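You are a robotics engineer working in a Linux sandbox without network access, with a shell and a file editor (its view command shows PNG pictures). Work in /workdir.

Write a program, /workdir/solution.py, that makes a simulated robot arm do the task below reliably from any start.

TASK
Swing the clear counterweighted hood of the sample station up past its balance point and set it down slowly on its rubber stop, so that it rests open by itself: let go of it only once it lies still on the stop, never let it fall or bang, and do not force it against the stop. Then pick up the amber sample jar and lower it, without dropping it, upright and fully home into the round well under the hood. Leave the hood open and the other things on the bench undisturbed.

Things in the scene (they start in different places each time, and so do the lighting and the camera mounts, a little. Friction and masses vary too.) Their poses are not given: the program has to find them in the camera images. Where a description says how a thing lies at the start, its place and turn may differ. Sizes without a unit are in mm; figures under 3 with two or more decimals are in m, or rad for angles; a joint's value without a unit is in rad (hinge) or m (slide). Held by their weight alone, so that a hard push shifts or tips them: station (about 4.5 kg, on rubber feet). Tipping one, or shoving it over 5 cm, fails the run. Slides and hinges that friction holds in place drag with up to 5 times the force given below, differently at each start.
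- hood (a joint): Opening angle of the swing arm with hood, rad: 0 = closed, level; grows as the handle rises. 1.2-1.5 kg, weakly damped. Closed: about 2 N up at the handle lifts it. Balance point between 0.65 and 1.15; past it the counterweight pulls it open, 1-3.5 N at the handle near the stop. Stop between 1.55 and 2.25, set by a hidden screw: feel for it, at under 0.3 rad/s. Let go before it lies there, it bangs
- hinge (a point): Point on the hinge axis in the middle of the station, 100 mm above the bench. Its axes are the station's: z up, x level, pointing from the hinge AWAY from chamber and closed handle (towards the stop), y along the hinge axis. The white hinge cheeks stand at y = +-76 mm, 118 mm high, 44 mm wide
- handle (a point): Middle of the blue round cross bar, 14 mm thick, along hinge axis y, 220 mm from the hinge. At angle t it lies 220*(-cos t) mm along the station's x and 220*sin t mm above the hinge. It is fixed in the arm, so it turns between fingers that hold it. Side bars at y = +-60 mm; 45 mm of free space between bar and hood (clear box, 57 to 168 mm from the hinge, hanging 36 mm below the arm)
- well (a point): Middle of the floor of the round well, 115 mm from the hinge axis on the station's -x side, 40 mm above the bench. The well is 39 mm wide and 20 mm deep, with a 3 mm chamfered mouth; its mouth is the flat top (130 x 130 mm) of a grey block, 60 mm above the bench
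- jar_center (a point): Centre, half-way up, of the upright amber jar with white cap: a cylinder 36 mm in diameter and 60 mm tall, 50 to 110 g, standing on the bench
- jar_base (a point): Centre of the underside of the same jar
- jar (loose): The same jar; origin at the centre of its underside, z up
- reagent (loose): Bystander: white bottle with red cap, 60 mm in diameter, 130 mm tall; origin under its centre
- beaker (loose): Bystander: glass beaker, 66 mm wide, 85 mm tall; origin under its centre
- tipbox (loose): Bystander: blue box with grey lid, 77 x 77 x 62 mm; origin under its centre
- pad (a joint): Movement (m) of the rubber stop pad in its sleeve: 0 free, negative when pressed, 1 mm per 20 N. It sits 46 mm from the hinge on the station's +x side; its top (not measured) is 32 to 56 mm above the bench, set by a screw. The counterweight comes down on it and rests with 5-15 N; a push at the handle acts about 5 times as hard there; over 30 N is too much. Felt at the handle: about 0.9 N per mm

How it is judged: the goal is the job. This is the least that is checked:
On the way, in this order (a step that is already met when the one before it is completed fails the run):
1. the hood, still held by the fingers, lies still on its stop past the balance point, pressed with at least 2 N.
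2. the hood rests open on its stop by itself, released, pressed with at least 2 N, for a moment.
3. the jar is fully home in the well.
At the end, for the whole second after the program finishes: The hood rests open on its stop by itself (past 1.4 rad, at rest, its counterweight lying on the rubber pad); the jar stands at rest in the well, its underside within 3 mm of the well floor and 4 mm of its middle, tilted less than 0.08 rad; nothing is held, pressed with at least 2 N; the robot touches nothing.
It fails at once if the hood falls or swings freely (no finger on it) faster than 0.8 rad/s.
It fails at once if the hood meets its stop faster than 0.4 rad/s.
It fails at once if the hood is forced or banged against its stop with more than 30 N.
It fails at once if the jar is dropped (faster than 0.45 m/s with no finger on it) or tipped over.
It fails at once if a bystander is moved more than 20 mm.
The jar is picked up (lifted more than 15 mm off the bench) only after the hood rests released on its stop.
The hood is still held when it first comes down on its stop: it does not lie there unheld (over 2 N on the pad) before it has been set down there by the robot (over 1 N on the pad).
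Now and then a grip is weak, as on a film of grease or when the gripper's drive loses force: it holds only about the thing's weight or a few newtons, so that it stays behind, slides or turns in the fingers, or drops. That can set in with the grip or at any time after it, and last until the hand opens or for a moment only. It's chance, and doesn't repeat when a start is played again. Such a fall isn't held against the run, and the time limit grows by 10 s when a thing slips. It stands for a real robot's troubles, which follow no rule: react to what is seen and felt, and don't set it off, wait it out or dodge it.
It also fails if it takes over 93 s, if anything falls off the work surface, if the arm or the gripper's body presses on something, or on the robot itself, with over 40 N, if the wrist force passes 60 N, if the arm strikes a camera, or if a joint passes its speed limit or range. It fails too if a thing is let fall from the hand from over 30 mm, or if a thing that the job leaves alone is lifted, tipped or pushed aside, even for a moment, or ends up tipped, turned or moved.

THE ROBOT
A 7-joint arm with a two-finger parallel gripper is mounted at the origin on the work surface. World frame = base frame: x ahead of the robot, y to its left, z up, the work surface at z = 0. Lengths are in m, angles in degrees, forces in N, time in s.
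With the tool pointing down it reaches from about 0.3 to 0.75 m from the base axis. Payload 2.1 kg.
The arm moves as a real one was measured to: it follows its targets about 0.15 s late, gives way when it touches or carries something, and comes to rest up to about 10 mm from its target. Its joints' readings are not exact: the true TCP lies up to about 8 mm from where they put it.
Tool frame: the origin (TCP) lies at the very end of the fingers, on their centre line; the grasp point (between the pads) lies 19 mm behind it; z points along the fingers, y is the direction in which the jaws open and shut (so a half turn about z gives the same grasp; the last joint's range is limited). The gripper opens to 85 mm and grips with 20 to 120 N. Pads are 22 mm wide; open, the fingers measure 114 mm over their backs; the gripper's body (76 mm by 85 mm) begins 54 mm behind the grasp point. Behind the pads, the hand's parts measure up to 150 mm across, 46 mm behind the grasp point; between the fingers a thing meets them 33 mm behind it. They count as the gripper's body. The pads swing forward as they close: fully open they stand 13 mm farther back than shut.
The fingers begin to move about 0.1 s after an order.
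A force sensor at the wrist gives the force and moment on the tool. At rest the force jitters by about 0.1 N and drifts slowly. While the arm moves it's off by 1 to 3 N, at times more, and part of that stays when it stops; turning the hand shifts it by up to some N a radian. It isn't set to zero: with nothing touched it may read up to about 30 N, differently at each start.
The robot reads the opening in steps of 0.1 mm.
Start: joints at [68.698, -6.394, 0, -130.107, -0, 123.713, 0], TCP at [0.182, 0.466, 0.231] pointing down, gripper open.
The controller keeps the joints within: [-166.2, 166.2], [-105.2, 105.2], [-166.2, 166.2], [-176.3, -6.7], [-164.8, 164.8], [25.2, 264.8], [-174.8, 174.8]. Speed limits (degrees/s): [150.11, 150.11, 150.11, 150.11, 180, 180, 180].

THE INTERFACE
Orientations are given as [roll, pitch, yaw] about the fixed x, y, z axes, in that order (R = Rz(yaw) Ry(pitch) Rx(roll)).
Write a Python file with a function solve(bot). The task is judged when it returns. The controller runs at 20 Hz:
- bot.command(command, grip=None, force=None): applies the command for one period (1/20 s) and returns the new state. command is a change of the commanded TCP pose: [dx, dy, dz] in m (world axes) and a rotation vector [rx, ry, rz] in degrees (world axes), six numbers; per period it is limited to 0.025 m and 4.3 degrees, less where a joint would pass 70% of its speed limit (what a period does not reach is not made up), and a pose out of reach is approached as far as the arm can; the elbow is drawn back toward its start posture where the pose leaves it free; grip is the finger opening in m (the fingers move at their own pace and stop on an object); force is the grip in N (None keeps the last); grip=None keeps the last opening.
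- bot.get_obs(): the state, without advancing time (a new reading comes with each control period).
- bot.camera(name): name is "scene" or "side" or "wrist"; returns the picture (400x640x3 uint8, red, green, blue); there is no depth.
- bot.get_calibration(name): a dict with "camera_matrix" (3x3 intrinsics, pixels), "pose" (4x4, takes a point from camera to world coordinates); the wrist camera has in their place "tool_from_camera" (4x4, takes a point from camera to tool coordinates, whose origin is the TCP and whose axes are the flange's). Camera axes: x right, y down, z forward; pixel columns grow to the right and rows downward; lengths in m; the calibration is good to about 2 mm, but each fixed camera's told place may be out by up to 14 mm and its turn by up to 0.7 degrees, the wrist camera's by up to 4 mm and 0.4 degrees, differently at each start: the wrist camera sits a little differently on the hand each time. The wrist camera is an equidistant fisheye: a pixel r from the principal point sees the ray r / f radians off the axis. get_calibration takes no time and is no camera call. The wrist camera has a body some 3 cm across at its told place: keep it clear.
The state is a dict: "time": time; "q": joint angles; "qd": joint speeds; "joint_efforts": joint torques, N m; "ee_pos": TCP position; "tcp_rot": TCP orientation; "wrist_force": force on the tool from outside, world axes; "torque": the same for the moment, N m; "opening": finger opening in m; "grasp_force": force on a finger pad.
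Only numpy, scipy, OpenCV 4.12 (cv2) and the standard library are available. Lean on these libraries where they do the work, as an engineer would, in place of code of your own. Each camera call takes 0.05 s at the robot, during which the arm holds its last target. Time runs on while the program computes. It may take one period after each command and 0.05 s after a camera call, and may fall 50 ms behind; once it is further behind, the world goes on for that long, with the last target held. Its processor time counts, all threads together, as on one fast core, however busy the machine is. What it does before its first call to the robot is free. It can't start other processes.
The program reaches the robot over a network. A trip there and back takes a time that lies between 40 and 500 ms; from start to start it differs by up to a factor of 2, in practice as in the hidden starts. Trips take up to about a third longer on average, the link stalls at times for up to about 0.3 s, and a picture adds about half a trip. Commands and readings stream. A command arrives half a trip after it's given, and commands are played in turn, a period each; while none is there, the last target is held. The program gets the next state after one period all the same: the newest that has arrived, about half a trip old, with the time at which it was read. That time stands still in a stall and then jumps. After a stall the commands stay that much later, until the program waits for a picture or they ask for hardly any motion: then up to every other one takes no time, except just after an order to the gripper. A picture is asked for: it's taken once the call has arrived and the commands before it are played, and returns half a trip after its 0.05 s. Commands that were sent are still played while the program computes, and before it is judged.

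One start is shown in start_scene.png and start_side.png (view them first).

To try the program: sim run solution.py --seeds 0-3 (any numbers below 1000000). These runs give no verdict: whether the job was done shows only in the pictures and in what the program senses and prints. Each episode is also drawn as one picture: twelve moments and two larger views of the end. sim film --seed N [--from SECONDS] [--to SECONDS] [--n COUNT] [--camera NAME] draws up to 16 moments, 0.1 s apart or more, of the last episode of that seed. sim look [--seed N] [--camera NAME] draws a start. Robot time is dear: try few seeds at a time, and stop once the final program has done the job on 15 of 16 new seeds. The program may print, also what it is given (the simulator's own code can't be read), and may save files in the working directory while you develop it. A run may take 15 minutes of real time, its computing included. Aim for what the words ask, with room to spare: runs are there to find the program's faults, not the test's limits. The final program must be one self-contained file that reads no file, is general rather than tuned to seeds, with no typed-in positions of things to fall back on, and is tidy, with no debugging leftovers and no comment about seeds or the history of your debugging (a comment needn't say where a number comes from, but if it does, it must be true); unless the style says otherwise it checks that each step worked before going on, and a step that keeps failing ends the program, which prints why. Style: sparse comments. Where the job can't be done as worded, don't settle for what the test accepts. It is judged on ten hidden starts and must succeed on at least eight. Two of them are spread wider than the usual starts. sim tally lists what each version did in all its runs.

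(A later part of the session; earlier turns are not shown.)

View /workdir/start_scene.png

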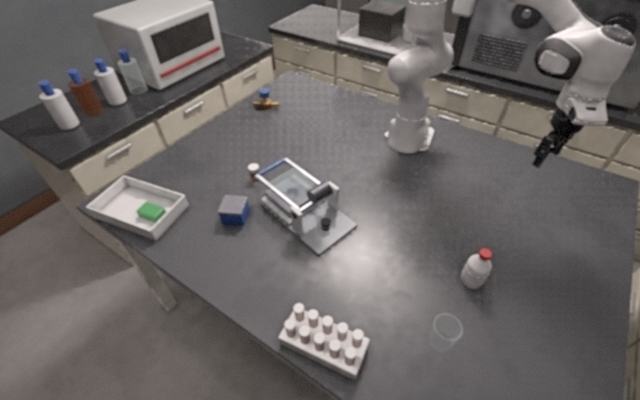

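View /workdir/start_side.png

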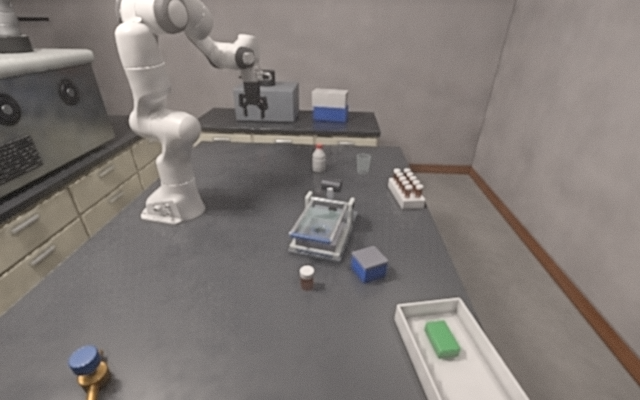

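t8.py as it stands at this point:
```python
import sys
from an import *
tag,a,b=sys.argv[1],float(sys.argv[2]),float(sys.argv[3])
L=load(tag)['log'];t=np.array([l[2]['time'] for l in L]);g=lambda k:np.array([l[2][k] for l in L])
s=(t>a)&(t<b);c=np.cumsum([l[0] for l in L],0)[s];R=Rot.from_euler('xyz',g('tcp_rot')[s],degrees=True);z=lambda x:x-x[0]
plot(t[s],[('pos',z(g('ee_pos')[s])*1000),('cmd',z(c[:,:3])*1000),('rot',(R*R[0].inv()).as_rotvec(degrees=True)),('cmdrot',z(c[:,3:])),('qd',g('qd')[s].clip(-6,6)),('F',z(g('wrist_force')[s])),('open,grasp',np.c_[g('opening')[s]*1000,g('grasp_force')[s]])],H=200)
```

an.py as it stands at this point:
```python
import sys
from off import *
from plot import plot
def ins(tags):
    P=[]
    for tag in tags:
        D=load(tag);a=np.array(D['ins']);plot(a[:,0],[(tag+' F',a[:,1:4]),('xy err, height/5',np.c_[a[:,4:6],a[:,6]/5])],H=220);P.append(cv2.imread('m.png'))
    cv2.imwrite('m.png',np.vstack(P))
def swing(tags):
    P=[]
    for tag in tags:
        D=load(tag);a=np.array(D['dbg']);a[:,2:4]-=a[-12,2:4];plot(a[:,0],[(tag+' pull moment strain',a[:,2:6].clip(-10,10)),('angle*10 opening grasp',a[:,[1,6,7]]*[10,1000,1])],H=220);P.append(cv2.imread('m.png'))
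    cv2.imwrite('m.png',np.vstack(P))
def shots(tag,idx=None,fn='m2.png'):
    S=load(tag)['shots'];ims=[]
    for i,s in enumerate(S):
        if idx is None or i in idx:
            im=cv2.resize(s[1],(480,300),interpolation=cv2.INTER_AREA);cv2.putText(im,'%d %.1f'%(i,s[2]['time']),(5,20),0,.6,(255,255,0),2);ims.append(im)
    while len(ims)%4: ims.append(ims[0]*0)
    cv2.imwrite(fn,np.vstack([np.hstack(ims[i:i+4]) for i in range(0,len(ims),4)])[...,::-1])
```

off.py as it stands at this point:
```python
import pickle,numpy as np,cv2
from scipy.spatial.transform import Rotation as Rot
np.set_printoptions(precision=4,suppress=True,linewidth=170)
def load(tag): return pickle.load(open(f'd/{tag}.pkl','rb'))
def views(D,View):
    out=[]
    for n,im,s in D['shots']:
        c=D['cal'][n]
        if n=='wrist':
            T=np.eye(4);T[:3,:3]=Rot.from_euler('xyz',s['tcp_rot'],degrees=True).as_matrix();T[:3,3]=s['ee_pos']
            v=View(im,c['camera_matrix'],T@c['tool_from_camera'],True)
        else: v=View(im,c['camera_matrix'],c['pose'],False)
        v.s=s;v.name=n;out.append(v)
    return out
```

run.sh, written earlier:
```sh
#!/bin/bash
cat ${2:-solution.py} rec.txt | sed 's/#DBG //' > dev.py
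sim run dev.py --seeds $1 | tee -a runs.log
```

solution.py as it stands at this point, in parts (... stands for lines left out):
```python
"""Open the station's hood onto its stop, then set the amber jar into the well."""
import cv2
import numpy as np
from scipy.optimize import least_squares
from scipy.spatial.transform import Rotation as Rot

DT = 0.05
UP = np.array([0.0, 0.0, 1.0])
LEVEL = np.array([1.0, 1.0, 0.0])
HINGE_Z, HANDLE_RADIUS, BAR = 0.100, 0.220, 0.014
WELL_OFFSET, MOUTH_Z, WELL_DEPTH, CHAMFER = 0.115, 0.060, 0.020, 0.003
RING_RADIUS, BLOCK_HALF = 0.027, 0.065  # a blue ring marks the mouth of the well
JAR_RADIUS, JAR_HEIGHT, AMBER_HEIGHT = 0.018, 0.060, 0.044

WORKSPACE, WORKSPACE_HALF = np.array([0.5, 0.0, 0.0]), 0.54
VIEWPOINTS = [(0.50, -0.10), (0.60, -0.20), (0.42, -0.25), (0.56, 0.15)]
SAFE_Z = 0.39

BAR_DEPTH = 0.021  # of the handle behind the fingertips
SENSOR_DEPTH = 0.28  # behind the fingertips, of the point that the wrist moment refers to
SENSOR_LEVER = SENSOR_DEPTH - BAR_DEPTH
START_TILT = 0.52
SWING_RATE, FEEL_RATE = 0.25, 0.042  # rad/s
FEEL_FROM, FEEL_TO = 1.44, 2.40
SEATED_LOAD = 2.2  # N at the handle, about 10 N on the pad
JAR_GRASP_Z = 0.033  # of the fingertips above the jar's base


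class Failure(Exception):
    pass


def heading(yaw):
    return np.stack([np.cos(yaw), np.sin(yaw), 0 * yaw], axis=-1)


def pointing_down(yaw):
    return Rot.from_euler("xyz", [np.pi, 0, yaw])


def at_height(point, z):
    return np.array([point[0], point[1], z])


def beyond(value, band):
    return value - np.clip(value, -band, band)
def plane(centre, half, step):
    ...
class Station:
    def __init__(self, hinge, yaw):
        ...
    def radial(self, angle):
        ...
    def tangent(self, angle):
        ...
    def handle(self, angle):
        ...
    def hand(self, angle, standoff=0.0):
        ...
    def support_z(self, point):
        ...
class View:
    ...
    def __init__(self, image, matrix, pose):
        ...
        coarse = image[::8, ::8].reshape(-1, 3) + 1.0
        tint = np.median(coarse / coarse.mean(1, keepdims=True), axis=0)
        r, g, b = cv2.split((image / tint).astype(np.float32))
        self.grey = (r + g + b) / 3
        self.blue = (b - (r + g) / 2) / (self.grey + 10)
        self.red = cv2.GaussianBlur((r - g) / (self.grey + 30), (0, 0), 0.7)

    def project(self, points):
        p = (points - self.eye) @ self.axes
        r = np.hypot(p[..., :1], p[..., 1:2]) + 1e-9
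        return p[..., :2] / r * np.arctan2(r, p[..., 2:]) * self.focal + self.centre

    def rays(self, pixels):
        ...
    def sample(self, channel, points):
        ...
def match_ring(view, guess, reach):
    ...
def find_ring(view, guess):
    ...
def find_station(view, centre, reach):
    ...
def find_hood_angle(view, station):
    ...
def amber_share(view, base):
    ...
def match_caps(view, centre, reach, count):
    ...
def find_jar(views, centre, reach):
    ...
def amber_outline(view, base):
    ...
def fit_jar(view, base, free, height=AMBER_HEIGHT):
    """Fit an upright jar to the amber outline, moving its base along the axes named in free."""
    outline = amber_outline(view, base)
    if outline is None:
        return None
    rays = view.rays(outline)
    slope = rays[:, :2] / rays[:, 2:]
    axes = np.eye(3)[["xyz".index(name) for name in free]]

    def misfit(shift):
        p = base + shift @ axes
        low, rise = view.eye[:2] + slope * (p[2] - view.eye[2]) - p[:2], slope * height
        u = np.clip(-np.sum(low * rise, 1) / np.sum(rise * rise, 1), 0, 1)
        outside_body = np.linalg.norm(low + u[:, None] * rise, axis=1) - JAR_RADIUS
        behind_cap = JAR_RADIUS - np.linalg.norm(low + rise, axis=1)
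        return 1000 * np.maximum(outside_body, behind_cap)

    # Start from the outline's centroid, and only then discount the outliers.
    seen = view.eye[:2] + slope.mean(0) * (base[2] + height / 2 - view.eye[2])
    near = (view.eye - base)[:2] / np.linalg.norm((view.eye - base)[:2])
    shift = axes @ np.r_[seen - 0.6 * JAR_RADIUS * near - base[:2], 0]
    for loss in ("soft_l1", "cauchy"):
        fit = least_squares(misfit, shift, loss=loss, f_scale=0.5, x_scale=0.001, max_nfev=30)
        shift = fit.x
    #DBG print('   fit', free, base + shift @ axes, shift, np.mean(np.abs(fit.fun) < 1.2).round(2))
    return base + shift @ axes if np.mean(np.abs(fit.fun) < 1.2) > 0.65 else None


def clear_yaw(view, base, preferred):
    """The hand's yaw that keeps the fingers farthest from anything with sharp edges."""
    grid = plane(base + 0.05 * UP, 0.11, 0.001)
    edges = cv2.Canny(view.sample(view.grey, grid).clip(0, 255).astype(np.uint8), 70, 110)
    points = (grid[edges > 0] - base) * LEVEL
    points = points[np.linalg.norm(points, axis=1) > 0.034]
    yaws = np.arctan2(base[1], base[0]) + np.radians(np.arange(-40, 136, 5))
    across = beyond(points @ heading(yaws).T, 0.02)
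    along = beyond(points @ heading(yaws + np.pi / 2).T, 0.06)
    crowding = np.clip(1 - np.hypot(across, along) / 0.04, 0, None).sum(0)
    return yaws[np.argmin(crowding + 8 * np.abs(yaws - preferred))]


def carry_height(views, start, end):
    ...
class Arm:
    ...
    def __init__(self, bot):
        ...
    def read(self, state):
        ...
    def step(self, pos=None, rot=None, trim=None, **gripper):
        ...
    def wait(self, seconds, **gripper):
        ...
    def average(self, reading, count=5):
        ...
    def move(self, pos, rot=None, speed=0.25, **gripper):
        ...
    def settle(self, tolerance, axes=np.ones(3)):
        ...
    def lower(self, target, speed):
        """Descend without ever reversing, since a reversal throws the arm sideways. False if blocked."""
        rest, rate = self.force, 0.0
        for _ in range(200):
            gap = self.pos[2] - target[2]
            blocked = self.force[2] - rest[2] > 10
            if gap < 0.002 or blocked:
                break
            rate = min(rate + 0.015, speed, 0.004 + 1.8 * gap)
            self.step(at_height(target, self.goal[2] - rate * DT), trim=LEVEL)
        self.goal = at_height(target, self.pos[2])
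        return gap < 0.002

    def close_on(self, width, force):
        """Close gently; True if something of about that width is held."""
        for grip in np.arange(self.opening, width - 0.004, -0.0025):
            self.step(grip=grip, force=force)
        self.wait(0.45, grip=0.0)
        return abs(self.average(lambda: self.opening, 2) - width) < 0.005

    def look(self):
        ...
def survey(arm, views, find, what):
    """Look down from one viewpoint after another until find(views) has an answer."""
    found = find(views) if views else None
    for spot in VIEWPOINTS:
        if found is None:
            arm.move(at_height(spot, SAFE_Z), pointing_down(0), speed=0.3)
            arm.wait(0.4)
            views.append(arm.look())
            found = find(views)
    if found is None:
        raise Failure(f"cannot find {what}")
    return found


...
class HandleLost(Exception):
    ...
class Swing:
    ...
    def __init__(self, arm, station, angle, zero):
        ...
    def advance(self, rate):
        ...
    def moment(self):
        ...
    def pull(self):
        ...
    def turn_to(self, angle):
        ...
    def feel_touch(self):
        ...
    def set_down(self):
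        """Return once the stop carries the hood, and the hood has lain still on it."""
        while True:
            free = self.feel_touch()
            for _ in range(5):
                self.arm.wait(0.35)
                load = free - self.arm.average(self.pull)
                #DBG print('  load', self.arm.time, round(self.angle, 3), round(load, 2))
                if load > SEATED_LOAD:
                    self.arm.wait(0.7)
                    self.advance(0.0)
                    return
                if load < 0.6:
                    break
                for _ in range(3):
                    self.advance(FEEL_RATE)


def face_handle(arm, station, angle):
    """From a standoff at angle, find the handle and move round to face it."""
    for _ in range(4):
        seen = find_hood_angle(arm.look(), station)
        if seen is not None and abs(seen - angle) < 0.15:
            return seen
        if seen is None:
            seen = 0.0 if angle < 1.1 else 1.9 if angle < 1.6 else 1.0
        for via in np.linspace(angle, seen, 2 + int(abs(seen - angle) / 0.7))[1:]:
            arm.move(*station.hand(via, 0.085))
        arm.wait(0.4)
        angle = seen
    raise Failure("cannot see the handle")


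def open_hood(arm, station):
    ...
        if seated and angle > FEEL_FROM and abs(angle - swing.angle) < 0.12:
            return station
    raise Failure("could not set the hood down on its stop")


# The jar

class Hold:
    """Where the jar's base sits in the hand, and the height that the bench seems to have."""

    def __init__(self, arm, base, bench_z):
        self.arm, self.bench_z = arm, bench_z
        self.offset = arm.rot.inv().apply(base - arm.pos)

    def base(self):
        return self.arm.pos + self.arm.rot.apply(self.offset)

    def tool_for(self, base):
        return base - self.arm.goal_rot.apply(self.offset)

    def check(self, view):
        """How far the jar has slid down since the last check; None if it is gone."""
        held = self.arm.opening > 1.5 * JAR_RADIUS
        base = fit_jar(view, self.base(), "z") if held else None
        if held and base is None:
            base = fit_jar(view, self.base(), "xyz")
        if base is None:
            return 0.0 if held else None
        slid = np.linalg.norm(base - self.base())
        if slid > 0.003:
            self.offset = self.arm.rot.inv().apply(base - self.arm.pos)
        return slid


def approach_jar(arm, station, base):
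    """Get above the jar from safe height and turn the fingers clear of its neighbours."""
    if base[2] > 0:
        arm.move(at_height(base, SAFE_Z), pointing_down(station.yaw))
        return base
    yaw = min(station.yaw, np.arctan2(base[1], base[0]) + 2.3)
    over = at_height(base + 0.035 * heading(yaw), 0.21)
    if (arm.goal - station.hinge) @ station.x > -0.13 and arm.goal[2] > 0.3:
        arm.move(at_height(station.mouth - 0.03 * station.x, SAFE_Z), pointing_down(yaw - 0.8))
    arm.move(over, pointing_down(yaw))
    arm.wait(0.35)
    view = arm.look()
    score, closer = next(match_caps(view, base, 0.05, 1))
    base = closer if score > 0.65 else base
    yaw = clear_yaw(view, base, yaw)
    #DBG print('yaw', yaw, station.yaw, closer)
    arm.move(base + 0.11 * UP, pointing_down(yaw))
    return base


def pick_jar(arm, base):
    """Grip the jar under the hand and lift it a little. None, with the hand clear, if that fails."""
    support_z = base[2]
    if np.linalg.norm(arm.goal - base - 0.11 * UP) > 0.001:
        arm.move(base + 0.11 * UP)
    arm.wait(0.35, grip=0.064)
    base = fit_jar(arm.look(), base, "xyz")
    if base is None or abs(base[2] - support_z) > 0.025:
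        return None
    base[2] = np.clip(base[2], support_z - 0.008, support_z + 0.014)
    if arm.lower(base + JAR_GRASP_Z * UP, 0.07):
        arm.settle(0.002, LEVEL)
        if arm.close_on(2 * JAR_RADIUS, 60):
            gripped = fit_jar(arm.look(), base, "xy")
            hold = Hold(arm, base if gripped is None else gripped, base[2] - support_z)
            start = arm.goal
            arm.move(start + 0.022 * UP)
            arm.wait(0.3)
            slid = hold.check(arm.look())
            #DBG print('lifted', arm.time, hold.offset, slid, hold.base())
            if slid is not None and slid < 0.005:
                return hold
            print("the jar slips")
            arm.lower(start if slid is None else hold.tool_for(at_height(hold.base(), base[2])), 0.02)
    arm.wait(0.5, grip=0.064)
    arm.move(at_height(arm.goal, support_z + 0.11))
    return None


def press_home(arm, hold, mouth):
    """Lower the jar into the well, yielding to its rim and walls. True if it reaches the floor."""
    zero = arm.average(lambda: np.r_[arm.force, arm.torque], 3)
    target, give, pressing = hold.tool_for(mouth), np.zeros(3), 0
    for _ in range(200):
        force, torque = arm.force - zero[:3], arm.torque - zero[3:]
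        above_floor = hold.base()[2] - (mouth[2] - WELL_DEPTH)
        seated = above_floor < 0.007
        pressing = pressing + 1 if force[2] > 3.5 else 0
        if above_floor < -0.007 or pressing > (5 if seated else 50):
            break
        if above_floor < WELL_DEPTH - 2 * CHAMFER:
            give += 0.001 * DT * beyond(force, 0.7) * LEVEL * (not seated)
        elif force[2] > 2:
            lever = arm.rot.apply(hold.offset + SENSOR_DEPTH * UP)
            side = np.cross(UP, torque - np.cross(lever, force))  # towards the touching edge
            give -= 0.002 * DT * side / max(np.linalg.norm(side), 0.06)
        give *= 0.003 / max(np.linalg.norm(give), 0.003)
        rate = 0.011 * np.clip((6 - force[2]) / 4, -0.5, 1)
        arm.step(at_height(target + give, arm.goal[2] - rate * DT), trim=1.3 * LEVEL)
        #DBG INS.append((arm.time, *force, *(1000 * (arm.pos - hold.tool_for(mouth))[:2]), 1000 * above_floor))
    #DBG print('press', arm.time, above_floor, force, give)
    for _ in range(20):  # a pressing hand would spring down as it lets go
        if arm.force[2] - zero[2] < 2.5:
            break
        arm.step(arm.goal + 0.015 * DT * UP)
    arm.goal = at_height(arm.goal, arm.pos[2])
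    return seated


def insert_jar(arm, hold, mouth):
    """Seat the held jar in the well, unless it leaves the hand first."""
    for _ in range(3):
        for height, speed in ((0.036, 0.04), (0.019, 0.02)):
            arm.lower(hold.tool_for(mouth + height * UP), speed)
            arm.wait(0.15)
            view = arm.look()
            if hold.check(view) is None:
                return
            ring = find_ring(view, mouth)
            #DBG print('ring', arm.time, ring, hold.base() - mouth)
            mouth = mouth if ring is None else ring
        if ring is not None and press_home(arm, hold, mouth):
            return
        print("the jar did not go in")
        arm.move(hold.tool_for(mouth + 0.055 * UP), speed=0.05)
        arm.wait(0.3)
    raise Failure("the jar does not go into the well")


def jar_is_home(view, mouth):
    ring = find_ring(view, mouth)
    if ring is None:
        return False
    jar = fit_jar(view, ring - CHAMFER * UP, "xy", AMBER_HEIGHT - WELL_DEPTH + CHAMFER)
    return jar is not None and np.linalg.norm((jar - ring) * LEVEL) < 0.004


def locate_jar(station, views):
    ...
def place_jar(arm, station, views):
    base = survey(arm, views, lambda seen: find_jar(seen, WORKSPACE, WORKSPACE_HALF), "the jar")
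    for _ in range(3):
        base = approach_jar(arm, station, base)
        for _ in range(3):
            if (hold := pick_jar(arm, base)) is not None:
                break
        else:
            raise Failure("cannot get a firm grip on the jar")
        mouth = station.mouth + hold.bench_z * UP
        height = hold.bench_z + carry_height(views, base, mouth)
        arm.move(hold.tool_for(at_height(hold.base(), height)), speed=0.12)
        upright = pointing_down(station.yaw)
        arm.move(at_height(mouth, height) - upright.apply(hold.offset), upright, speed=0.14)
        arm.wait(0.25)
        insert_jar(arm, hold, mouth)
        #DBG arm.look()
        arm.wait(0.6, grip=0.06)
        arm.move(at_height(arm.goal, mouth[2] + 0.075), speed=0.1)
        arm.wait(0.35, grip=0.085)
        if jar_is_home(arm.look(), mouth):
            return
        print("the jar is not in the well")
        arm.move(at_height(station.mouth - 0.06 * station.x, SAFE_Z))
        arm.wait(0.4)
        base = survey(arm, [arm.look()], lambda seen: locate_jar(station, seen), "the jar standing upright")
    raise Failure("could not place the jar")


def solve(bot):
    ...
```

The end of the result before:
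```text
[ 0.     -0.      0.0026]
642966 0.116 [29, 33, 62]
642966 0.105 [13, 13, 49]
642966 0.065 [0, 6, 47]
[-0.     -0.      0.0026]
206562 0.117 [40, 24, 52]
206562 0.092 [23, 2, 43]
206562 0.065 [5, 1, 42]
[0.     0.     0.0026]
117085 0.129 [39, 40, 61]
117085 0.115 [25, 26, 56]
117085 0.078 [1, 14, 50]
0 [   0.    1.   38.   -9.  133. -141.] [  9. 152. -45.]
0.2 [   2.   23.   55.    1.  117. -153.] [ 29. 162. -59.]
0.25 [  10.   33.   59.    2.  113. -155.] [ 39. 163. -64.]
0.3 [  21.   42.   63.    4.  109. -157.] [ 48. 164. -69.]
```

```bash
cd /workdir; python3 - <<'E'
s=open('solution.py').read()
def rep(a,b):
    global s
    assert s.count(a)==1,a
    s=s.replace(a,b)
rep("JAR_GRASP_Z = 0.033  # of the fingertips above the jar's base\n","""JAR_GRASP_Z, JAR_GRASP_DEPTH = 0.046, 0.013  # above the jar's base, behind the fingertips
LEAN = 0.32  # an upright hand in the well would press the forearm against the open hood
AIM_BIAS = 0.0015  # the camera places the well about this much too far from the hinge
""")
rep('''def at_height(''','''def leaning(yaw):
    return Rot.from_euler("xyz", [np.pi, -LEAN, yaw])


def at_height(''')
a=s.index('def clear_yaw(');b=s.index('# Motion')
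s=s[:a]+'''def bottle_cap_points(views):
    """Where the red cap of the bottle, the one tall bystander, was seen."""
    grid = plane(at_height(WORKSPACE, 0.125), WORKSPACE_HALF, 0.004)
    return np.vstack([grid[view.sample(view.red, grid) > 0.65] for view in views])


def clear_yaw(view, base, bottle, preferred):
    """The yaw that keeps the fingers away from sharp edges and the camera away from the bottle."""
    yaws = preferred + np.radians(np.arange(-125, 60, 5))
    yaws = yaws[yaws < np.arctan2(base[1], base[0]) + YAW_RANGE]

    def crowding(points, back, half_across, half_along):
        across = beyond((points - base) @ heading(yaws).T + back, half_across)
        along = beyond((points - base) @ heading(yaws + np.pi / 2).T, half_along)
        return np.clip(1 - np.hypot(across, along) / 0.04, 0, None).sum(0)

    grid = plane(base + 0.05 * UP, 0.11, 0.001)
    edges = grid[cv2.Canny(view.sample(view.grey, grid).clip(0, 255).astype(np.uint8), 70, 110) > 0]
    edges = edges[np.linalg.norm((edges - base) * LEVEL, axis=1) > 0.034]
    cost = crowding(edges, 0.01, 0.025, 0.06) + 3 * crowding(bottle, 0.08, 0.05, 0.03)
    return yaws[np.argmin(cost + 8 * np.abs(yaws - preferred))]


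def carry_height(bottle, start, end):
    """Height of the jar's base on the way: low, unless the bottle may be near the path."""
    path = np.linspace(start, end, 20)
    clear = len(bottle) and np.linalg.norm((bottle[:, None] - path) * LEVEL, axis=2).min() > 0.09
    return 0.10 if clear else 0.15


'''+s[b:]
rep("SAFE_Z = 0.39\n","SAFE_Z = 0.39\nYAW_RANGE = 2.35  # of the hand from the arm's plane, within the last joint's limit\n")
a=s.index('def approach_jar(');b=s.index('def pick_jar')
s=s[:a]+'''def approach_jar(arm, station, base, views):
    """Get above the jar from safe height and turn the hand clear of its neighbours."""
    yaw = min(station.yaw, np.arctan2(base[1], base[0]) + YAW_RANGE)
    if base[2] > 0:
        arm.move(at_height(base, SAFE_Z), leaning(yaw))
    else:
        if (arm.goal - station.hinge) @ station.x > -0.13:
            arm.move(at_height(station.mouth - 0.03 * station.x, SAFE_Z), pointing_down(yaw - 0.8))
        arm.move(at_height(base + 0.035 * heading(yaw), 0.21), pointing_down(yaw))
        arm.wait(0.35)
        views.append(arm.look())
        score, closer = next(match_caps(views[-1], base, 0.05, 1))
        base = closer if score > 0.65 else base
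        yaw = clear_yaw(views[-1], base, bottle_cap_points(views), station.yaw)
        #DBG print('yaw', yaw, station.yaw, closer, score)
    arm.move(base + 0.11 * UP, leaning(yaw), grip=0.064)
    return base


'''+s[b:]
rep('''    if np.linalg.norm(arm.goal - base - 0.11 * UP) > 0.001:
        arm.move(base + 0.11 * UP)
    arm.wait(0.35, grip=0.064)
''','''    arm.wait(0.35)
''')
rep("arm.lower(base + JAR_GRASP_Z * UP, 0.07)","arm.lower(base + JAR_GRASP_Z * UP + arm.goal_rot.apply(JAR_GRASP_DEPTH * UP), 0.07)")
rep("def press_home(arm, hold, mouth):","def press_home(arm, hold, mouth):")
rep("rate = 0.011 * np.clip((6 - force[2]) / 4, -0.5, 1)","rate = 0.011 * np.clip((5 - force[2]) / 4, -0.5, 1)")
rep("force[2] > 3.5 else 0","force[2] > 3 else 0")
rep("def insert_jar(arm, hold, mouth):","def insert_jar(arm, hold, mouth, bias):")
rep("arm.lower(hold.tool_for(mouth + height * UP), speed)","arm.lower(hold.tool_for(mouth + bias + height * UP), speed)")
rep("press_home(arm, hold, mouth):\n            return","press_home(arm, hold, mouth + bias):\n            return")
rep("insert_jar(arm, hold, mouth)\n","insert_jar(arm, hold, mouth, AIM_BIAS * station.x)\n")
rep("approach_jar(arm, station, base)\n        for","approach_jar(arm, station, base, views)\n        for")
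rep("carry_height(views, base, mouth)","carry_height(bottle_cap_points(views), base, mouth)")
rep('''        upright = pointing_down(station.yaw)
        arm.move(at_height(mouth, height) - upright.apply(hold.offset), upright, speed=0.14)''','''        rot = leaning(station.yaw)
        arm.move(at_height(mouth, height) - rot.apply(hold.offset), rot, speed=0.14)''')
rep('''        arm.wait(0.4)
        base = survey(arm, [arm.look()], lambda''','''        base = survey(arm, [], lambda''')
open('solution.py','w').write(s)
E
./run.sh 8; ./run.sh 12-14
```

```text
seed 8: ran (49.6 s, 0.13 s of it while the program computed)
  peaks (forces smoothed over 0.04 s; joint_speed as a share of its limit): {'wrist_N': 11.65, 'joint_speed': 0.48}
  printed:
    held 9.4167
      load 23.6083 1.709 3.17
    down 24.35 [-0.0054  0.0005  0.0081]
    angle 26.8417 1.6675000000000013 1.7089625685662808
    yaw 1.203222405636848 1.7268211812351468 [ 0.482 -0.34   0.   ] 0.9201086163520813
       fit xyz [ 0.4851 -0.337   0.0008] [0.0031 0.003  0.0008] 1.0
       fit xy [ 0.4891 -0.3369  0.0008] [0.004  0.0001] 0.93
       fit z [ 0.495  -0.3428  0.0173] [0.001] 0.94
    lifted 36.0333 [-0.0133  0.0023  0.0314] 0.0010365632972627985 [ 0.495  -0.3428  0.0163]
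       fit z [ 0.5197 -0.0775  0.0941] [0.0004] 0.8
    ring 39.2583 [ 0.5139 -0.0701  0.0608] [ 0.0026 -0.0005  0.0329]
       fit z [ 0.5109 -0.0696  0.082 ] [0.0023] 0.79
    ring 40.775 [ 0.5145 -0.0697  0.0608] [-0.0029  0.0004  0.019 ]
    press 45.4083 -0.00048034350789041835 [-0.8263 -0.3699  4.4594] [0. 0. 0.]
       fit xy [ 0.5134 -0.0719  0.0578] [-0.0001 -0.0018] 0.78
    done: the hood is open and the jar is in the well
    tag 642966
seed 8 drawn, picture: /workdir/pics/film_15_8.png
1 run
seed 12: ran (62.23 s, 0.16 s of it while the program computed)
  peaks (forces smoothed over 0.04 s; joint_speed as a share of its limit): {'wrist_N': 8.09, 'joint_speed': 0.46}
  printed:
    held 9.5
      load 29.7167 1.971 2.09
      load 30.4667 1.978 2.71
    down 31.2167 [-0.0071  0.0002  0.0095]
    angle 33.7583 1.9375000000000018 1.9777625685662796
    yaw 1.365400959828917 1.365400959828917 [ 0.468 -0.226  0.   ] 0.8894755840301514
       fit xyz [ 0.4677 -0.2221 -0.0022] [-0.0003  0.0039 -0.0022] 1.0
       fit xy [ 0.4749 -0.2193 -0.0022] [0.0072 0.0028] 0.75
       fit z [ 0.4847 -0.226   0.0124] [0.0004] 0.65
       fit xyz [ 0.482  -0.2305  0.0195] [-0.0027 -0.0045  0.0076] 0.95
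    lifted 42.825 [-0.0155  0.0009  0.0223] 0.00920758101313172 [ 0.482  -0.2305  0.0195]
    the jar slips
       fit xyz [ 0.4818 -0.2295 -0.0009] [ 0.0138 -0.0035 -0.0009] 1.0
       fit xy [ 0.4858 -0.2264 -0.0009] [0.004 0.003] 0.7
       fit z [ 0.4963 -0.2327  0.0141] [0.0005] 0.67
    lifted 50.1667 [-0.0077  0.0028  0.0246] 0.0005070171622604102 [ 0.4963 -0.2327  0.0135]
       fit z [ 0.6002 -0.0651  0.0896] [0.0009] 0.71
    ring 52.975 [ 0.6012 -0.058   0.0591] [-0.0014 -0.0003  0.0296]
       fit z [ 0.6021 -0.0566  0.0782] [0.0013] 0.67
    ring 53.9583 [ 0.601  -0.0575  0.0591] [0.0009 0.0014 0.0178]
    press 58.1583 0.0012553976834455277 [-0.2405 -0.2969  4.3697] [0. 0. 0.]
       fit xy [ 0.6001 -0.0605  0.0561] [-0.0008 -0.0015] 0.72
    done: the hood is open and the jar is in the well
    tag 356478
seed 13: ran (56.77 s, 0.12 s of it while the program computed)
  peaks (forces smoothed over 0.04 s; joint_speed as a share of its limit): {'wrist_N': 8.16, 'joint_speed': 0.48}
  printed:
    held 9.4583
      load 32.425 2.053 3.14
    down 33.1833 [-0.0075 -0.0001  0.0078]
    angle 35.5 2.0275000000000016 2.0533625685662793
    yaw 1.3308805331470919 1.4181469957468082 [ 0.546 -0.23   0.   ] 0.9273091554641724
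       fit xyz [ 0.5464 -0.2297  0.0089] [0.0004 0.0003 0.0089] 1.0
       fit xy [ 0.5485 -0.2299  0.0089] [ 0.0021 -0.0002] 1.0
       fit z [ 0.5569 -0.2339  0.0251] [0.0004] 0.87
    lifted 44.3417 [-0.017  -0.001   0.0289] 0.00044050072086920106 [ 0.5569 -0.2339  0.0246]
       fit z [ 0.6067 -0.1031  0.1037] [-0.0011] 0.77
    ring 46.6833 [ 0.5952 -0.109   0.0689] [0.0032 0.0044 0.0359]
       fit z [ 0.5948 -0.1067  0.0874] [-0.0005] 0.71
    ring 47.8583 [ 0.5955 -0.1093  0.0689] [-0.0005  0.0023  0.019 ]
    press 52.6583 0.00045639665209509794 [-0.8237  0.0421  4.8676] [0. 0. 0.]
       fit xy [ 0.5958 -0.1104  0.0659] [ 0.0001 -0.0021] 1.0
    done: the hood is open and the jar is in the well
    tag 885506
seed 14: ran (50.83 s, 0.19 s of it while the program computed)
  peaks (forces smoothed over 0.04 s; joint_speed as a share of its limit): {'wrist_N': 7.56, 'joint_speed': 0.5}
  printed:
    held 8.6833
      load 25.0417 1.795 2.55
    down 25.8 [-0.0048 -0.0021  0.0058]
    angle 28.1333 1.7750000000000017 1.7950625685662804
    yaw 1.7725586759808174 1.7725586759808174 [ 0.376 -0.218  0.   ] 0.9178946018218994
       fit xyz [ 0.3759 -0.2159  0.0039] [-0.0001  0.0021  0.0039] 1.0
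       fit xy [ 0.3801 -0.2132  0.0039] [0.0041 0.0027] 1.0
       fit z [ 0.3896 -0.2196  0.0179] [0.0007] 0.96
    lifted 37.1333 [-0.0132  0.      0.0302] 0.0006761215801455792 [ 0.3896 -0.2196  0.0172]
       fit z [0.5974 0.0131 0.0989] [0.0003] 0.79
    ring 40.725 [0.5867 0.017  0.0639] [ 0.0032 -0.0018  0.0347]
       fit z [0.5844 0.0185 0.0841] [0.0006] 0.86
    ring 42.075 [0.5871 0.017  0.0639] [-0.0024  0.0014  0.0196]
    press 46.475 0.0015704460256967673 [-0.5585 -0.5253  4.6461] [0. 0. 0.]
       fit xy [0.5877 0.0152 0.0609] [ 0.0011 -0.0015] 0.72
    done: the hood is open and the jar is in the well
    tag 499511
seed 12 drawn, picture: /workdir/pics/film_18_12.png
seed 13 drawn, picture: /workdir/pics/film_18_13.png
seed 14 drawn, picture: /workdir/pics/film_18_14.png
3 run
```

```bash
cd /workdir; python3 t8.py 356478 38 51; cp m.png m3.png; python3 -c "
from an import *
from solution import *
ins(['642966','356478','885506','499511'])
V=views(load('356478'),lambda a,b,c,d:View(a,b,c));r=[]
for k in range(7,17):
    v=V[k];im=load('356478')['shots'][k][1].copy()
    b=v.s['ee_pos']-[0,0,.035 if k not in(7,10,16) else .1]
    o=amber_outline(v,b);im=cv2.resize(im[130:330,220:380],None,fx=2.4,fy=2.4,interpolation=cv2.INTER_CUBIC)
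    for p in o: cv2.circle(im,(int((p[0]-219.5)*2.4),int((p[1]-129.5)*2.4)),0,(0,255,0))
    r.append(im)
cv2.imwrite('m2.png',np.vstack([np.hstack(r[:5]),np.hstack(r[5:])])[...,::-1])
"
```

View /workdir/m.png

View /workdir/m2.png

View /workdir/m3.png

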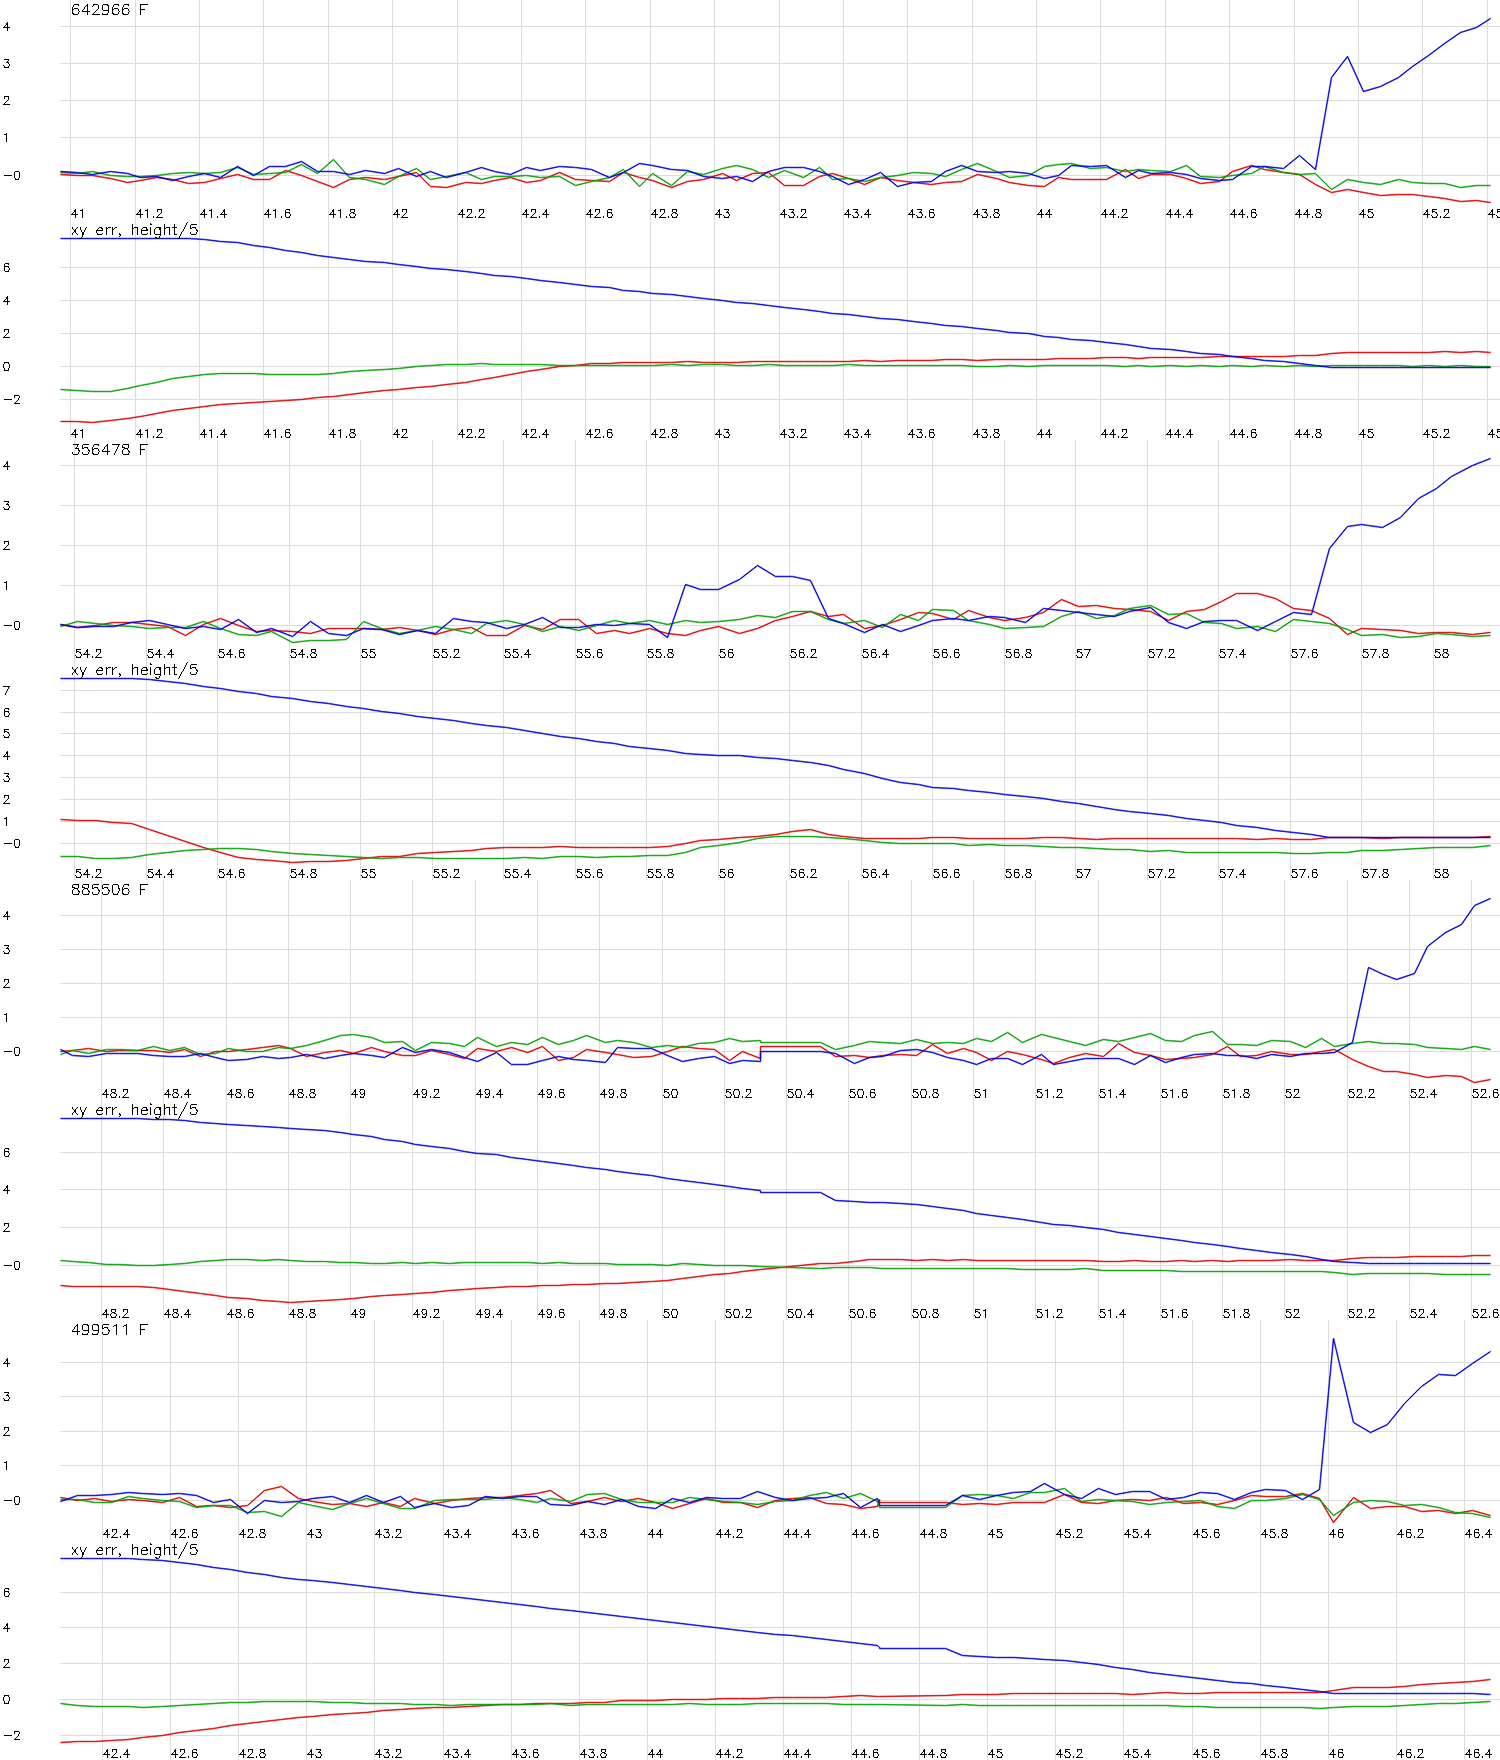

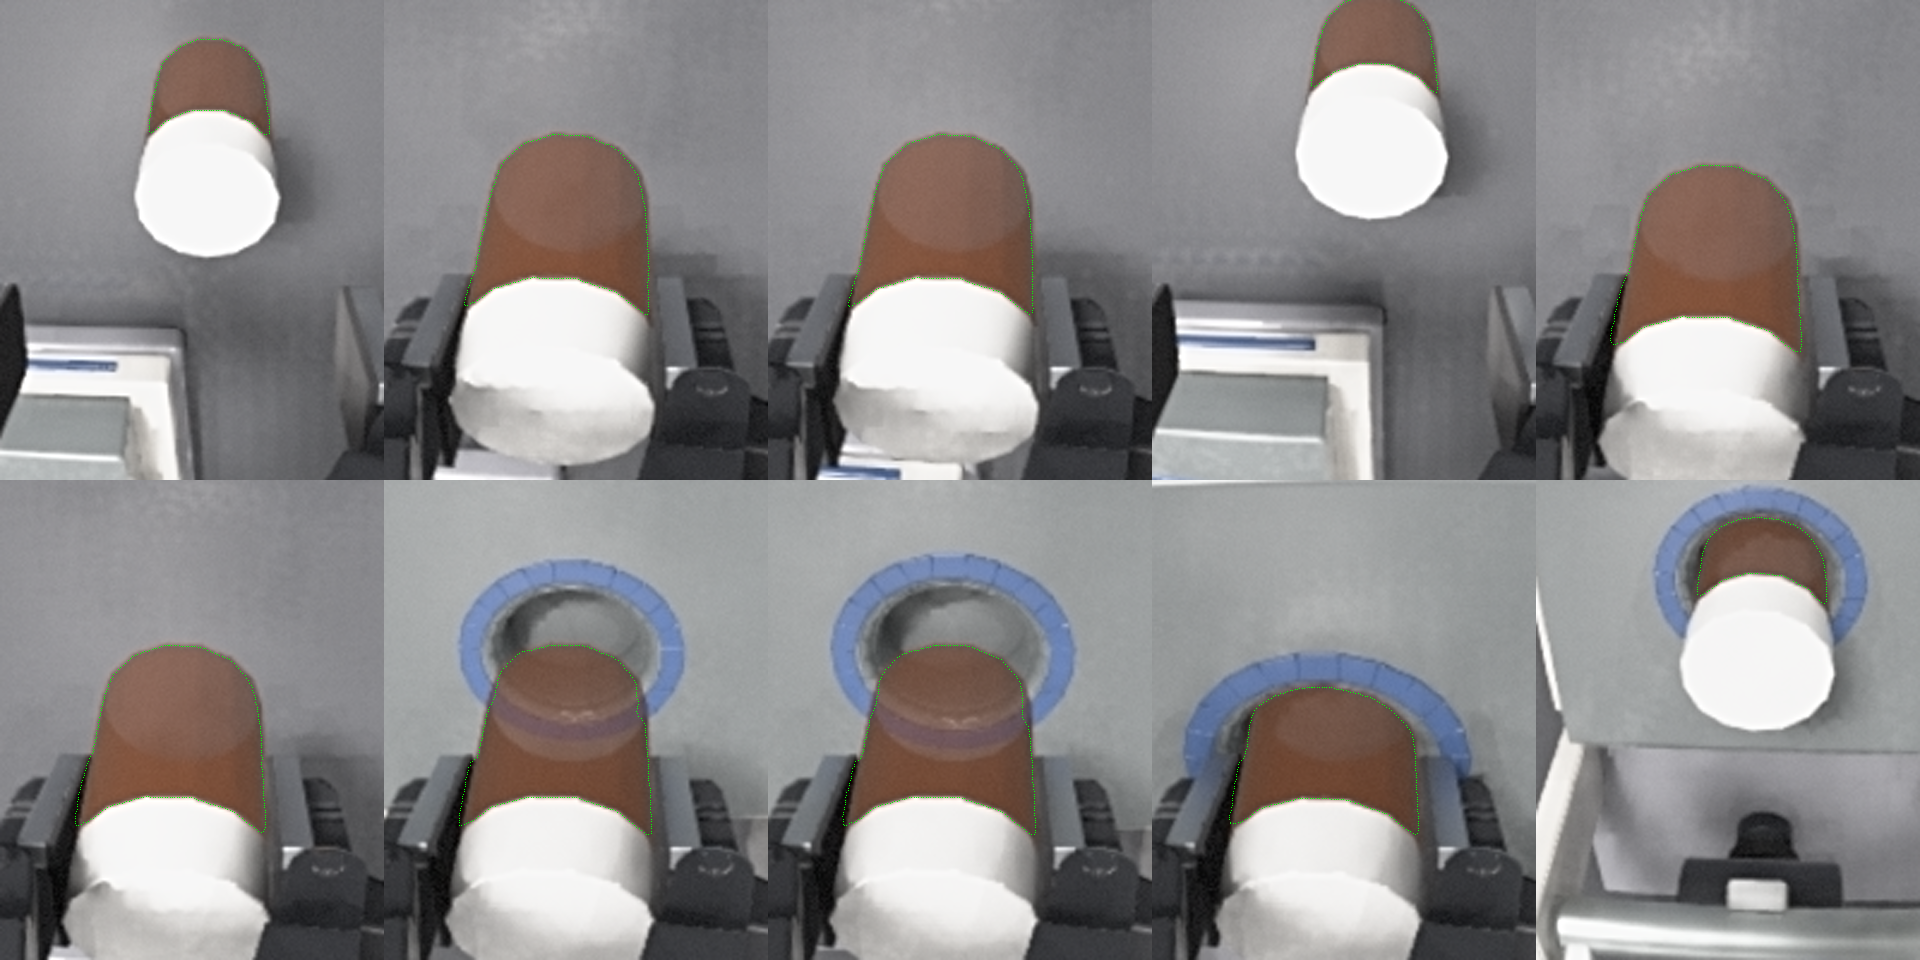

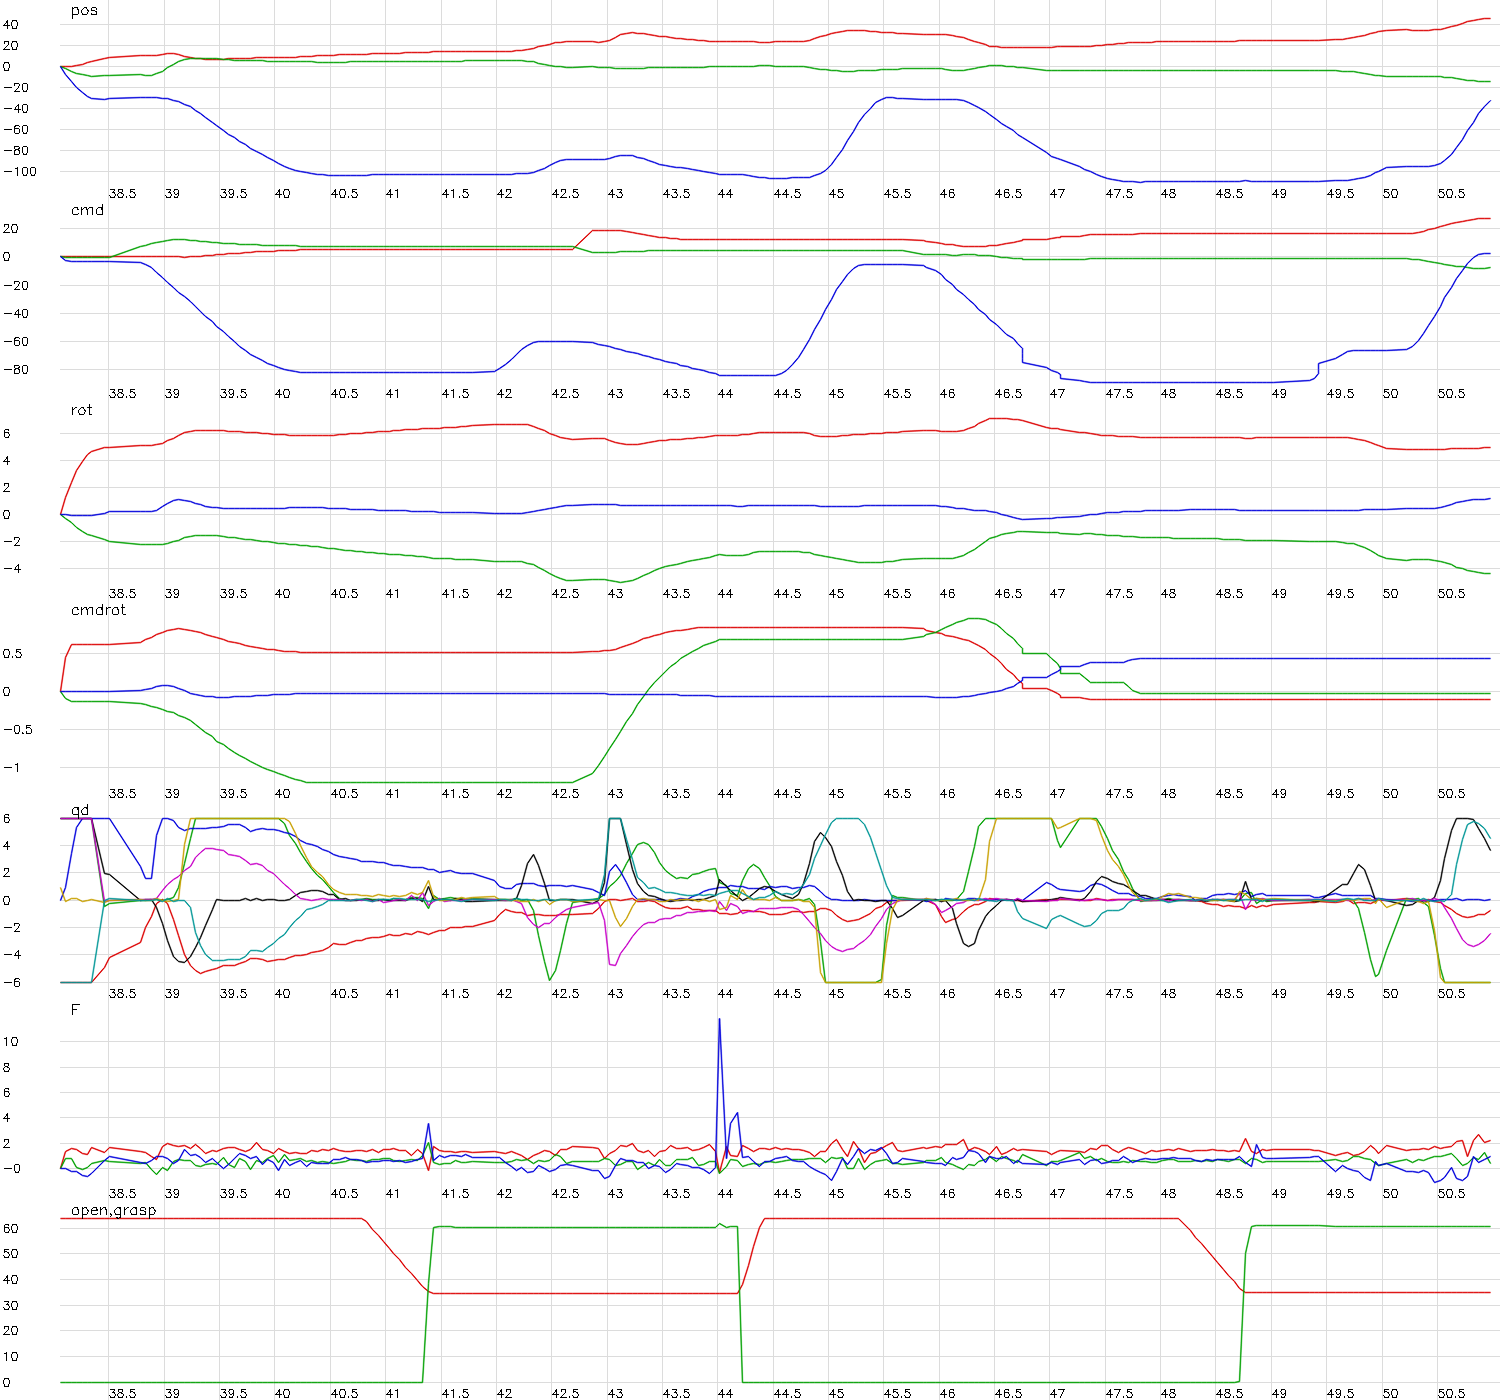

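```bash
cd /workdir; python3 - <<'E'
s=open('solution.py').read()
def rep(a,b):
    global s
    assert s.count(a)==1,a
    s=s.replace(a,b)
a=s.index('class Hold:');b=s.index('def approach_jar')
s=s[:a]+'''class Hold:
    """The gripped jar: where its base sits in the hand, and how high the bench seems to be."""

    def __init__(self, arm, view, base, bench_z):
        self.arm, self.bench_z = arm, bench_z
        self.first_view, self.first_pos, self.first_rot = view, arm.pos, arm.rot
        self.seen = base

    @property
    def offset(self):
        return self.first_rot.inv().apply(self.seen - self.first_pos)

    def base(self):
        return self.arm.pos + self.arm.rot.apply(self.offset)

    def tool_for(self, base):
        return base - self.arm.goal_rot.apply(self.offset)

    def check(self, view):
        """How far the jar has slid since the last check; None if it is gone."""
        if self.arm.opening < 1.5 * JAR_RADIUS:
            return None
        base = fit_jar(view.as_seen_from(self.first_view), self.seen, "z")
        slid = 0.0 if base is None else abs(base[2] - self.seen[2])
        if slid > 0.003:
            self.seen = base
        return slid


'''+s[b:]
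rep('''    def project(self''','''    def as_seen_from(self, other):
        view = copy.copy(self)
        view.axes, view.eye = other.axes, other.eye
        return view

    def project(self''')
rep('import cv2\n','import copy\n\nimport cv2\n')
rep('''            gripped = fit_jar(arm.look(), base, "xy")
            hold = Hold(arm, base if gripped is None else gripped, base[2] - support_z)
''','''            view = arm.look()
            gripped = fit_jar(view, base, "xy")
            hold = Hold(arm, view, base if gripped is None else gripped, base[2] - support_z)
''')
s=s.replace("np.abs(fit.fun) < 1.2","np.abs(fit.fun) < 2").replace("< 2) > 0.65","< 2) > 0.6")
rep('''            self.step(at_height(target, self.goal[2] - rate * DT), trim=LEVEL)
''','''            sideways = np.clip(target - self.goal, -0.002, 0.002) * LEVEL
            self.step(self.goal + sideways - rate * DT * UP, trim=LEVEL)
''')
rep("        self.goal = at_height(target, self.pos[2])\n","        self.goal = at_height(self.goal, self.pos[2])\n")
rep("self.step(grip=grip, force=force)","self.step(trim=LEVEL, grip=grip, force=force)")
open('solution.py','w').write(s)
E
python3 - <<'E'
from off import *
import glob,solution as S
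src=open('solution.py').read().replace('#DBG print(\'   fit','print(\'   fit');ns={};exec(src,ns)
for f in sorted(glob.glob('d/[0-9]*.pkl')):
    D=pickle.load(open(f,'rb'));L=D['log'];o=np.array([l[2]['opening'] for l in L]);g=np.array([l[2]['grasp_force'] for l in L])
    cmd=[];c=None
    for l in L: c=l[1] if l[1] is not None else c;cmd.append(c==0)
    cmd=np.array(cmd);cmd&=np.roll(cmd,10)
    out=[]
    for m in(cmd&(o<.02),cmd&(o>.02)):
        if m.any(): out+=[g[m].min().round(1),np.median(g[m]).round(1),(o[m].min()*1000).round(1),(o[m].max()*1000).round(1)]
    print(f,np.array(out))
mk=lambda a,b,c,d:ns['View'](a,b,c)
for tag,m,ks in(('356478',[.601,-.0575,.0591],(14,16)),('885506',[.5955,-.1093,.0689],(11,13)),('499511',[.587,.017,.064],(11,13))):
    V=views(load(tag),mk)
    for k in ks: print(tag,k,ns['jar_is_home'](V[k],np.array(m)))
    r=ns['find_ring'](V[ks[1]],np.array(m));print('wrong height');ns['fit_jar'](V[ks[1]],r,'xy')
E
```

```text
d/062830.pkl [24.3 26.1 13.  13.  60.3 60.3 34.7 34.7]
d/117085.pkl [24.2 25.  13.  13.2 59.9 59.9 34.4 34.4]
d/157032.pkl [24.1 26.4 13.  13.2 60.5 60.5 34.7 34.7]
d/179840.pkl [24.3 26.4 13.  13.2 59.  59.1 33.8 33.8]
d/206562.pkl [24.3 26.2 13.  13.2 59.7 59.7 34.7 34.7]
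d/356478.pkl [24.3 26.3 13.  13.2  6.9  8.1 34.7 35.8]
d/380830.pkl [24.3 25.8 12.9 13.  49.9 49.9 34.8 34.8]
d/477450.pkl [24.3 25.9 12.9 13. ]
d/499511.pkl [24.3 26.  13.  13.2 59.7 59.7 34.4 34.4]
d/526490.pkl [ 0.   0.  -0.  18.9  0.   0.  26.9 85.4]
d/642966.pkl [24.3 25.9 13.  13.2 59.6 59.7 34.6 34.6]
d/709180.pkl [24.3 26.3 12.9 13.  49.8 49.8 34.8 34.8]
d/852015.pkl [24.9 26.4 13.  13. ]
d/866939.pkl [24.1 26.2 13.  13.2 60.2 60.2 34.7 34.7]
d/885506.pkl [24.3 26.2 13.  13.2 59.6 59.7 34.3 34.3]
   fit xy [ 0.6049 -0.0422  0.0561] [0.0037 0.0155] 0.35
356478 14 False
   fit xy [ 0.6001 -0.0605  0.0561] [-0.0008 -0.0015] 0.85
356478 16 True
wrong height
   fit xy [ 0.5961 -0.0693  0.0591] [-0.0047 -0.0104] 0.57
   fit xy [ 0.5987 -0.093   0.0659] [0.0032 0.0163] 0.75
885506 11 False
   fit xy [ 0.5958 -0.1104  0.0659] [ 0.0001 -0.0021] 1.0
885506 13 True
wrong height
   fit xy [ 0.5953 -0.1207  0.0689] [-0.0003 -0.0124] 0.59
   fit xy [0.5845 0.0336 0.061 ] [-0.0026  0.0167] 0.51
499511 11 False
   fit xy [0.5877 0.0152 0.061 ] [ 0.0011 -0.0015] 0.97
499511 13 True
wrong height
   fit xy [0.5879 0.0057 0.064 ] [ 0.0013 -0.0111] 0.58
```

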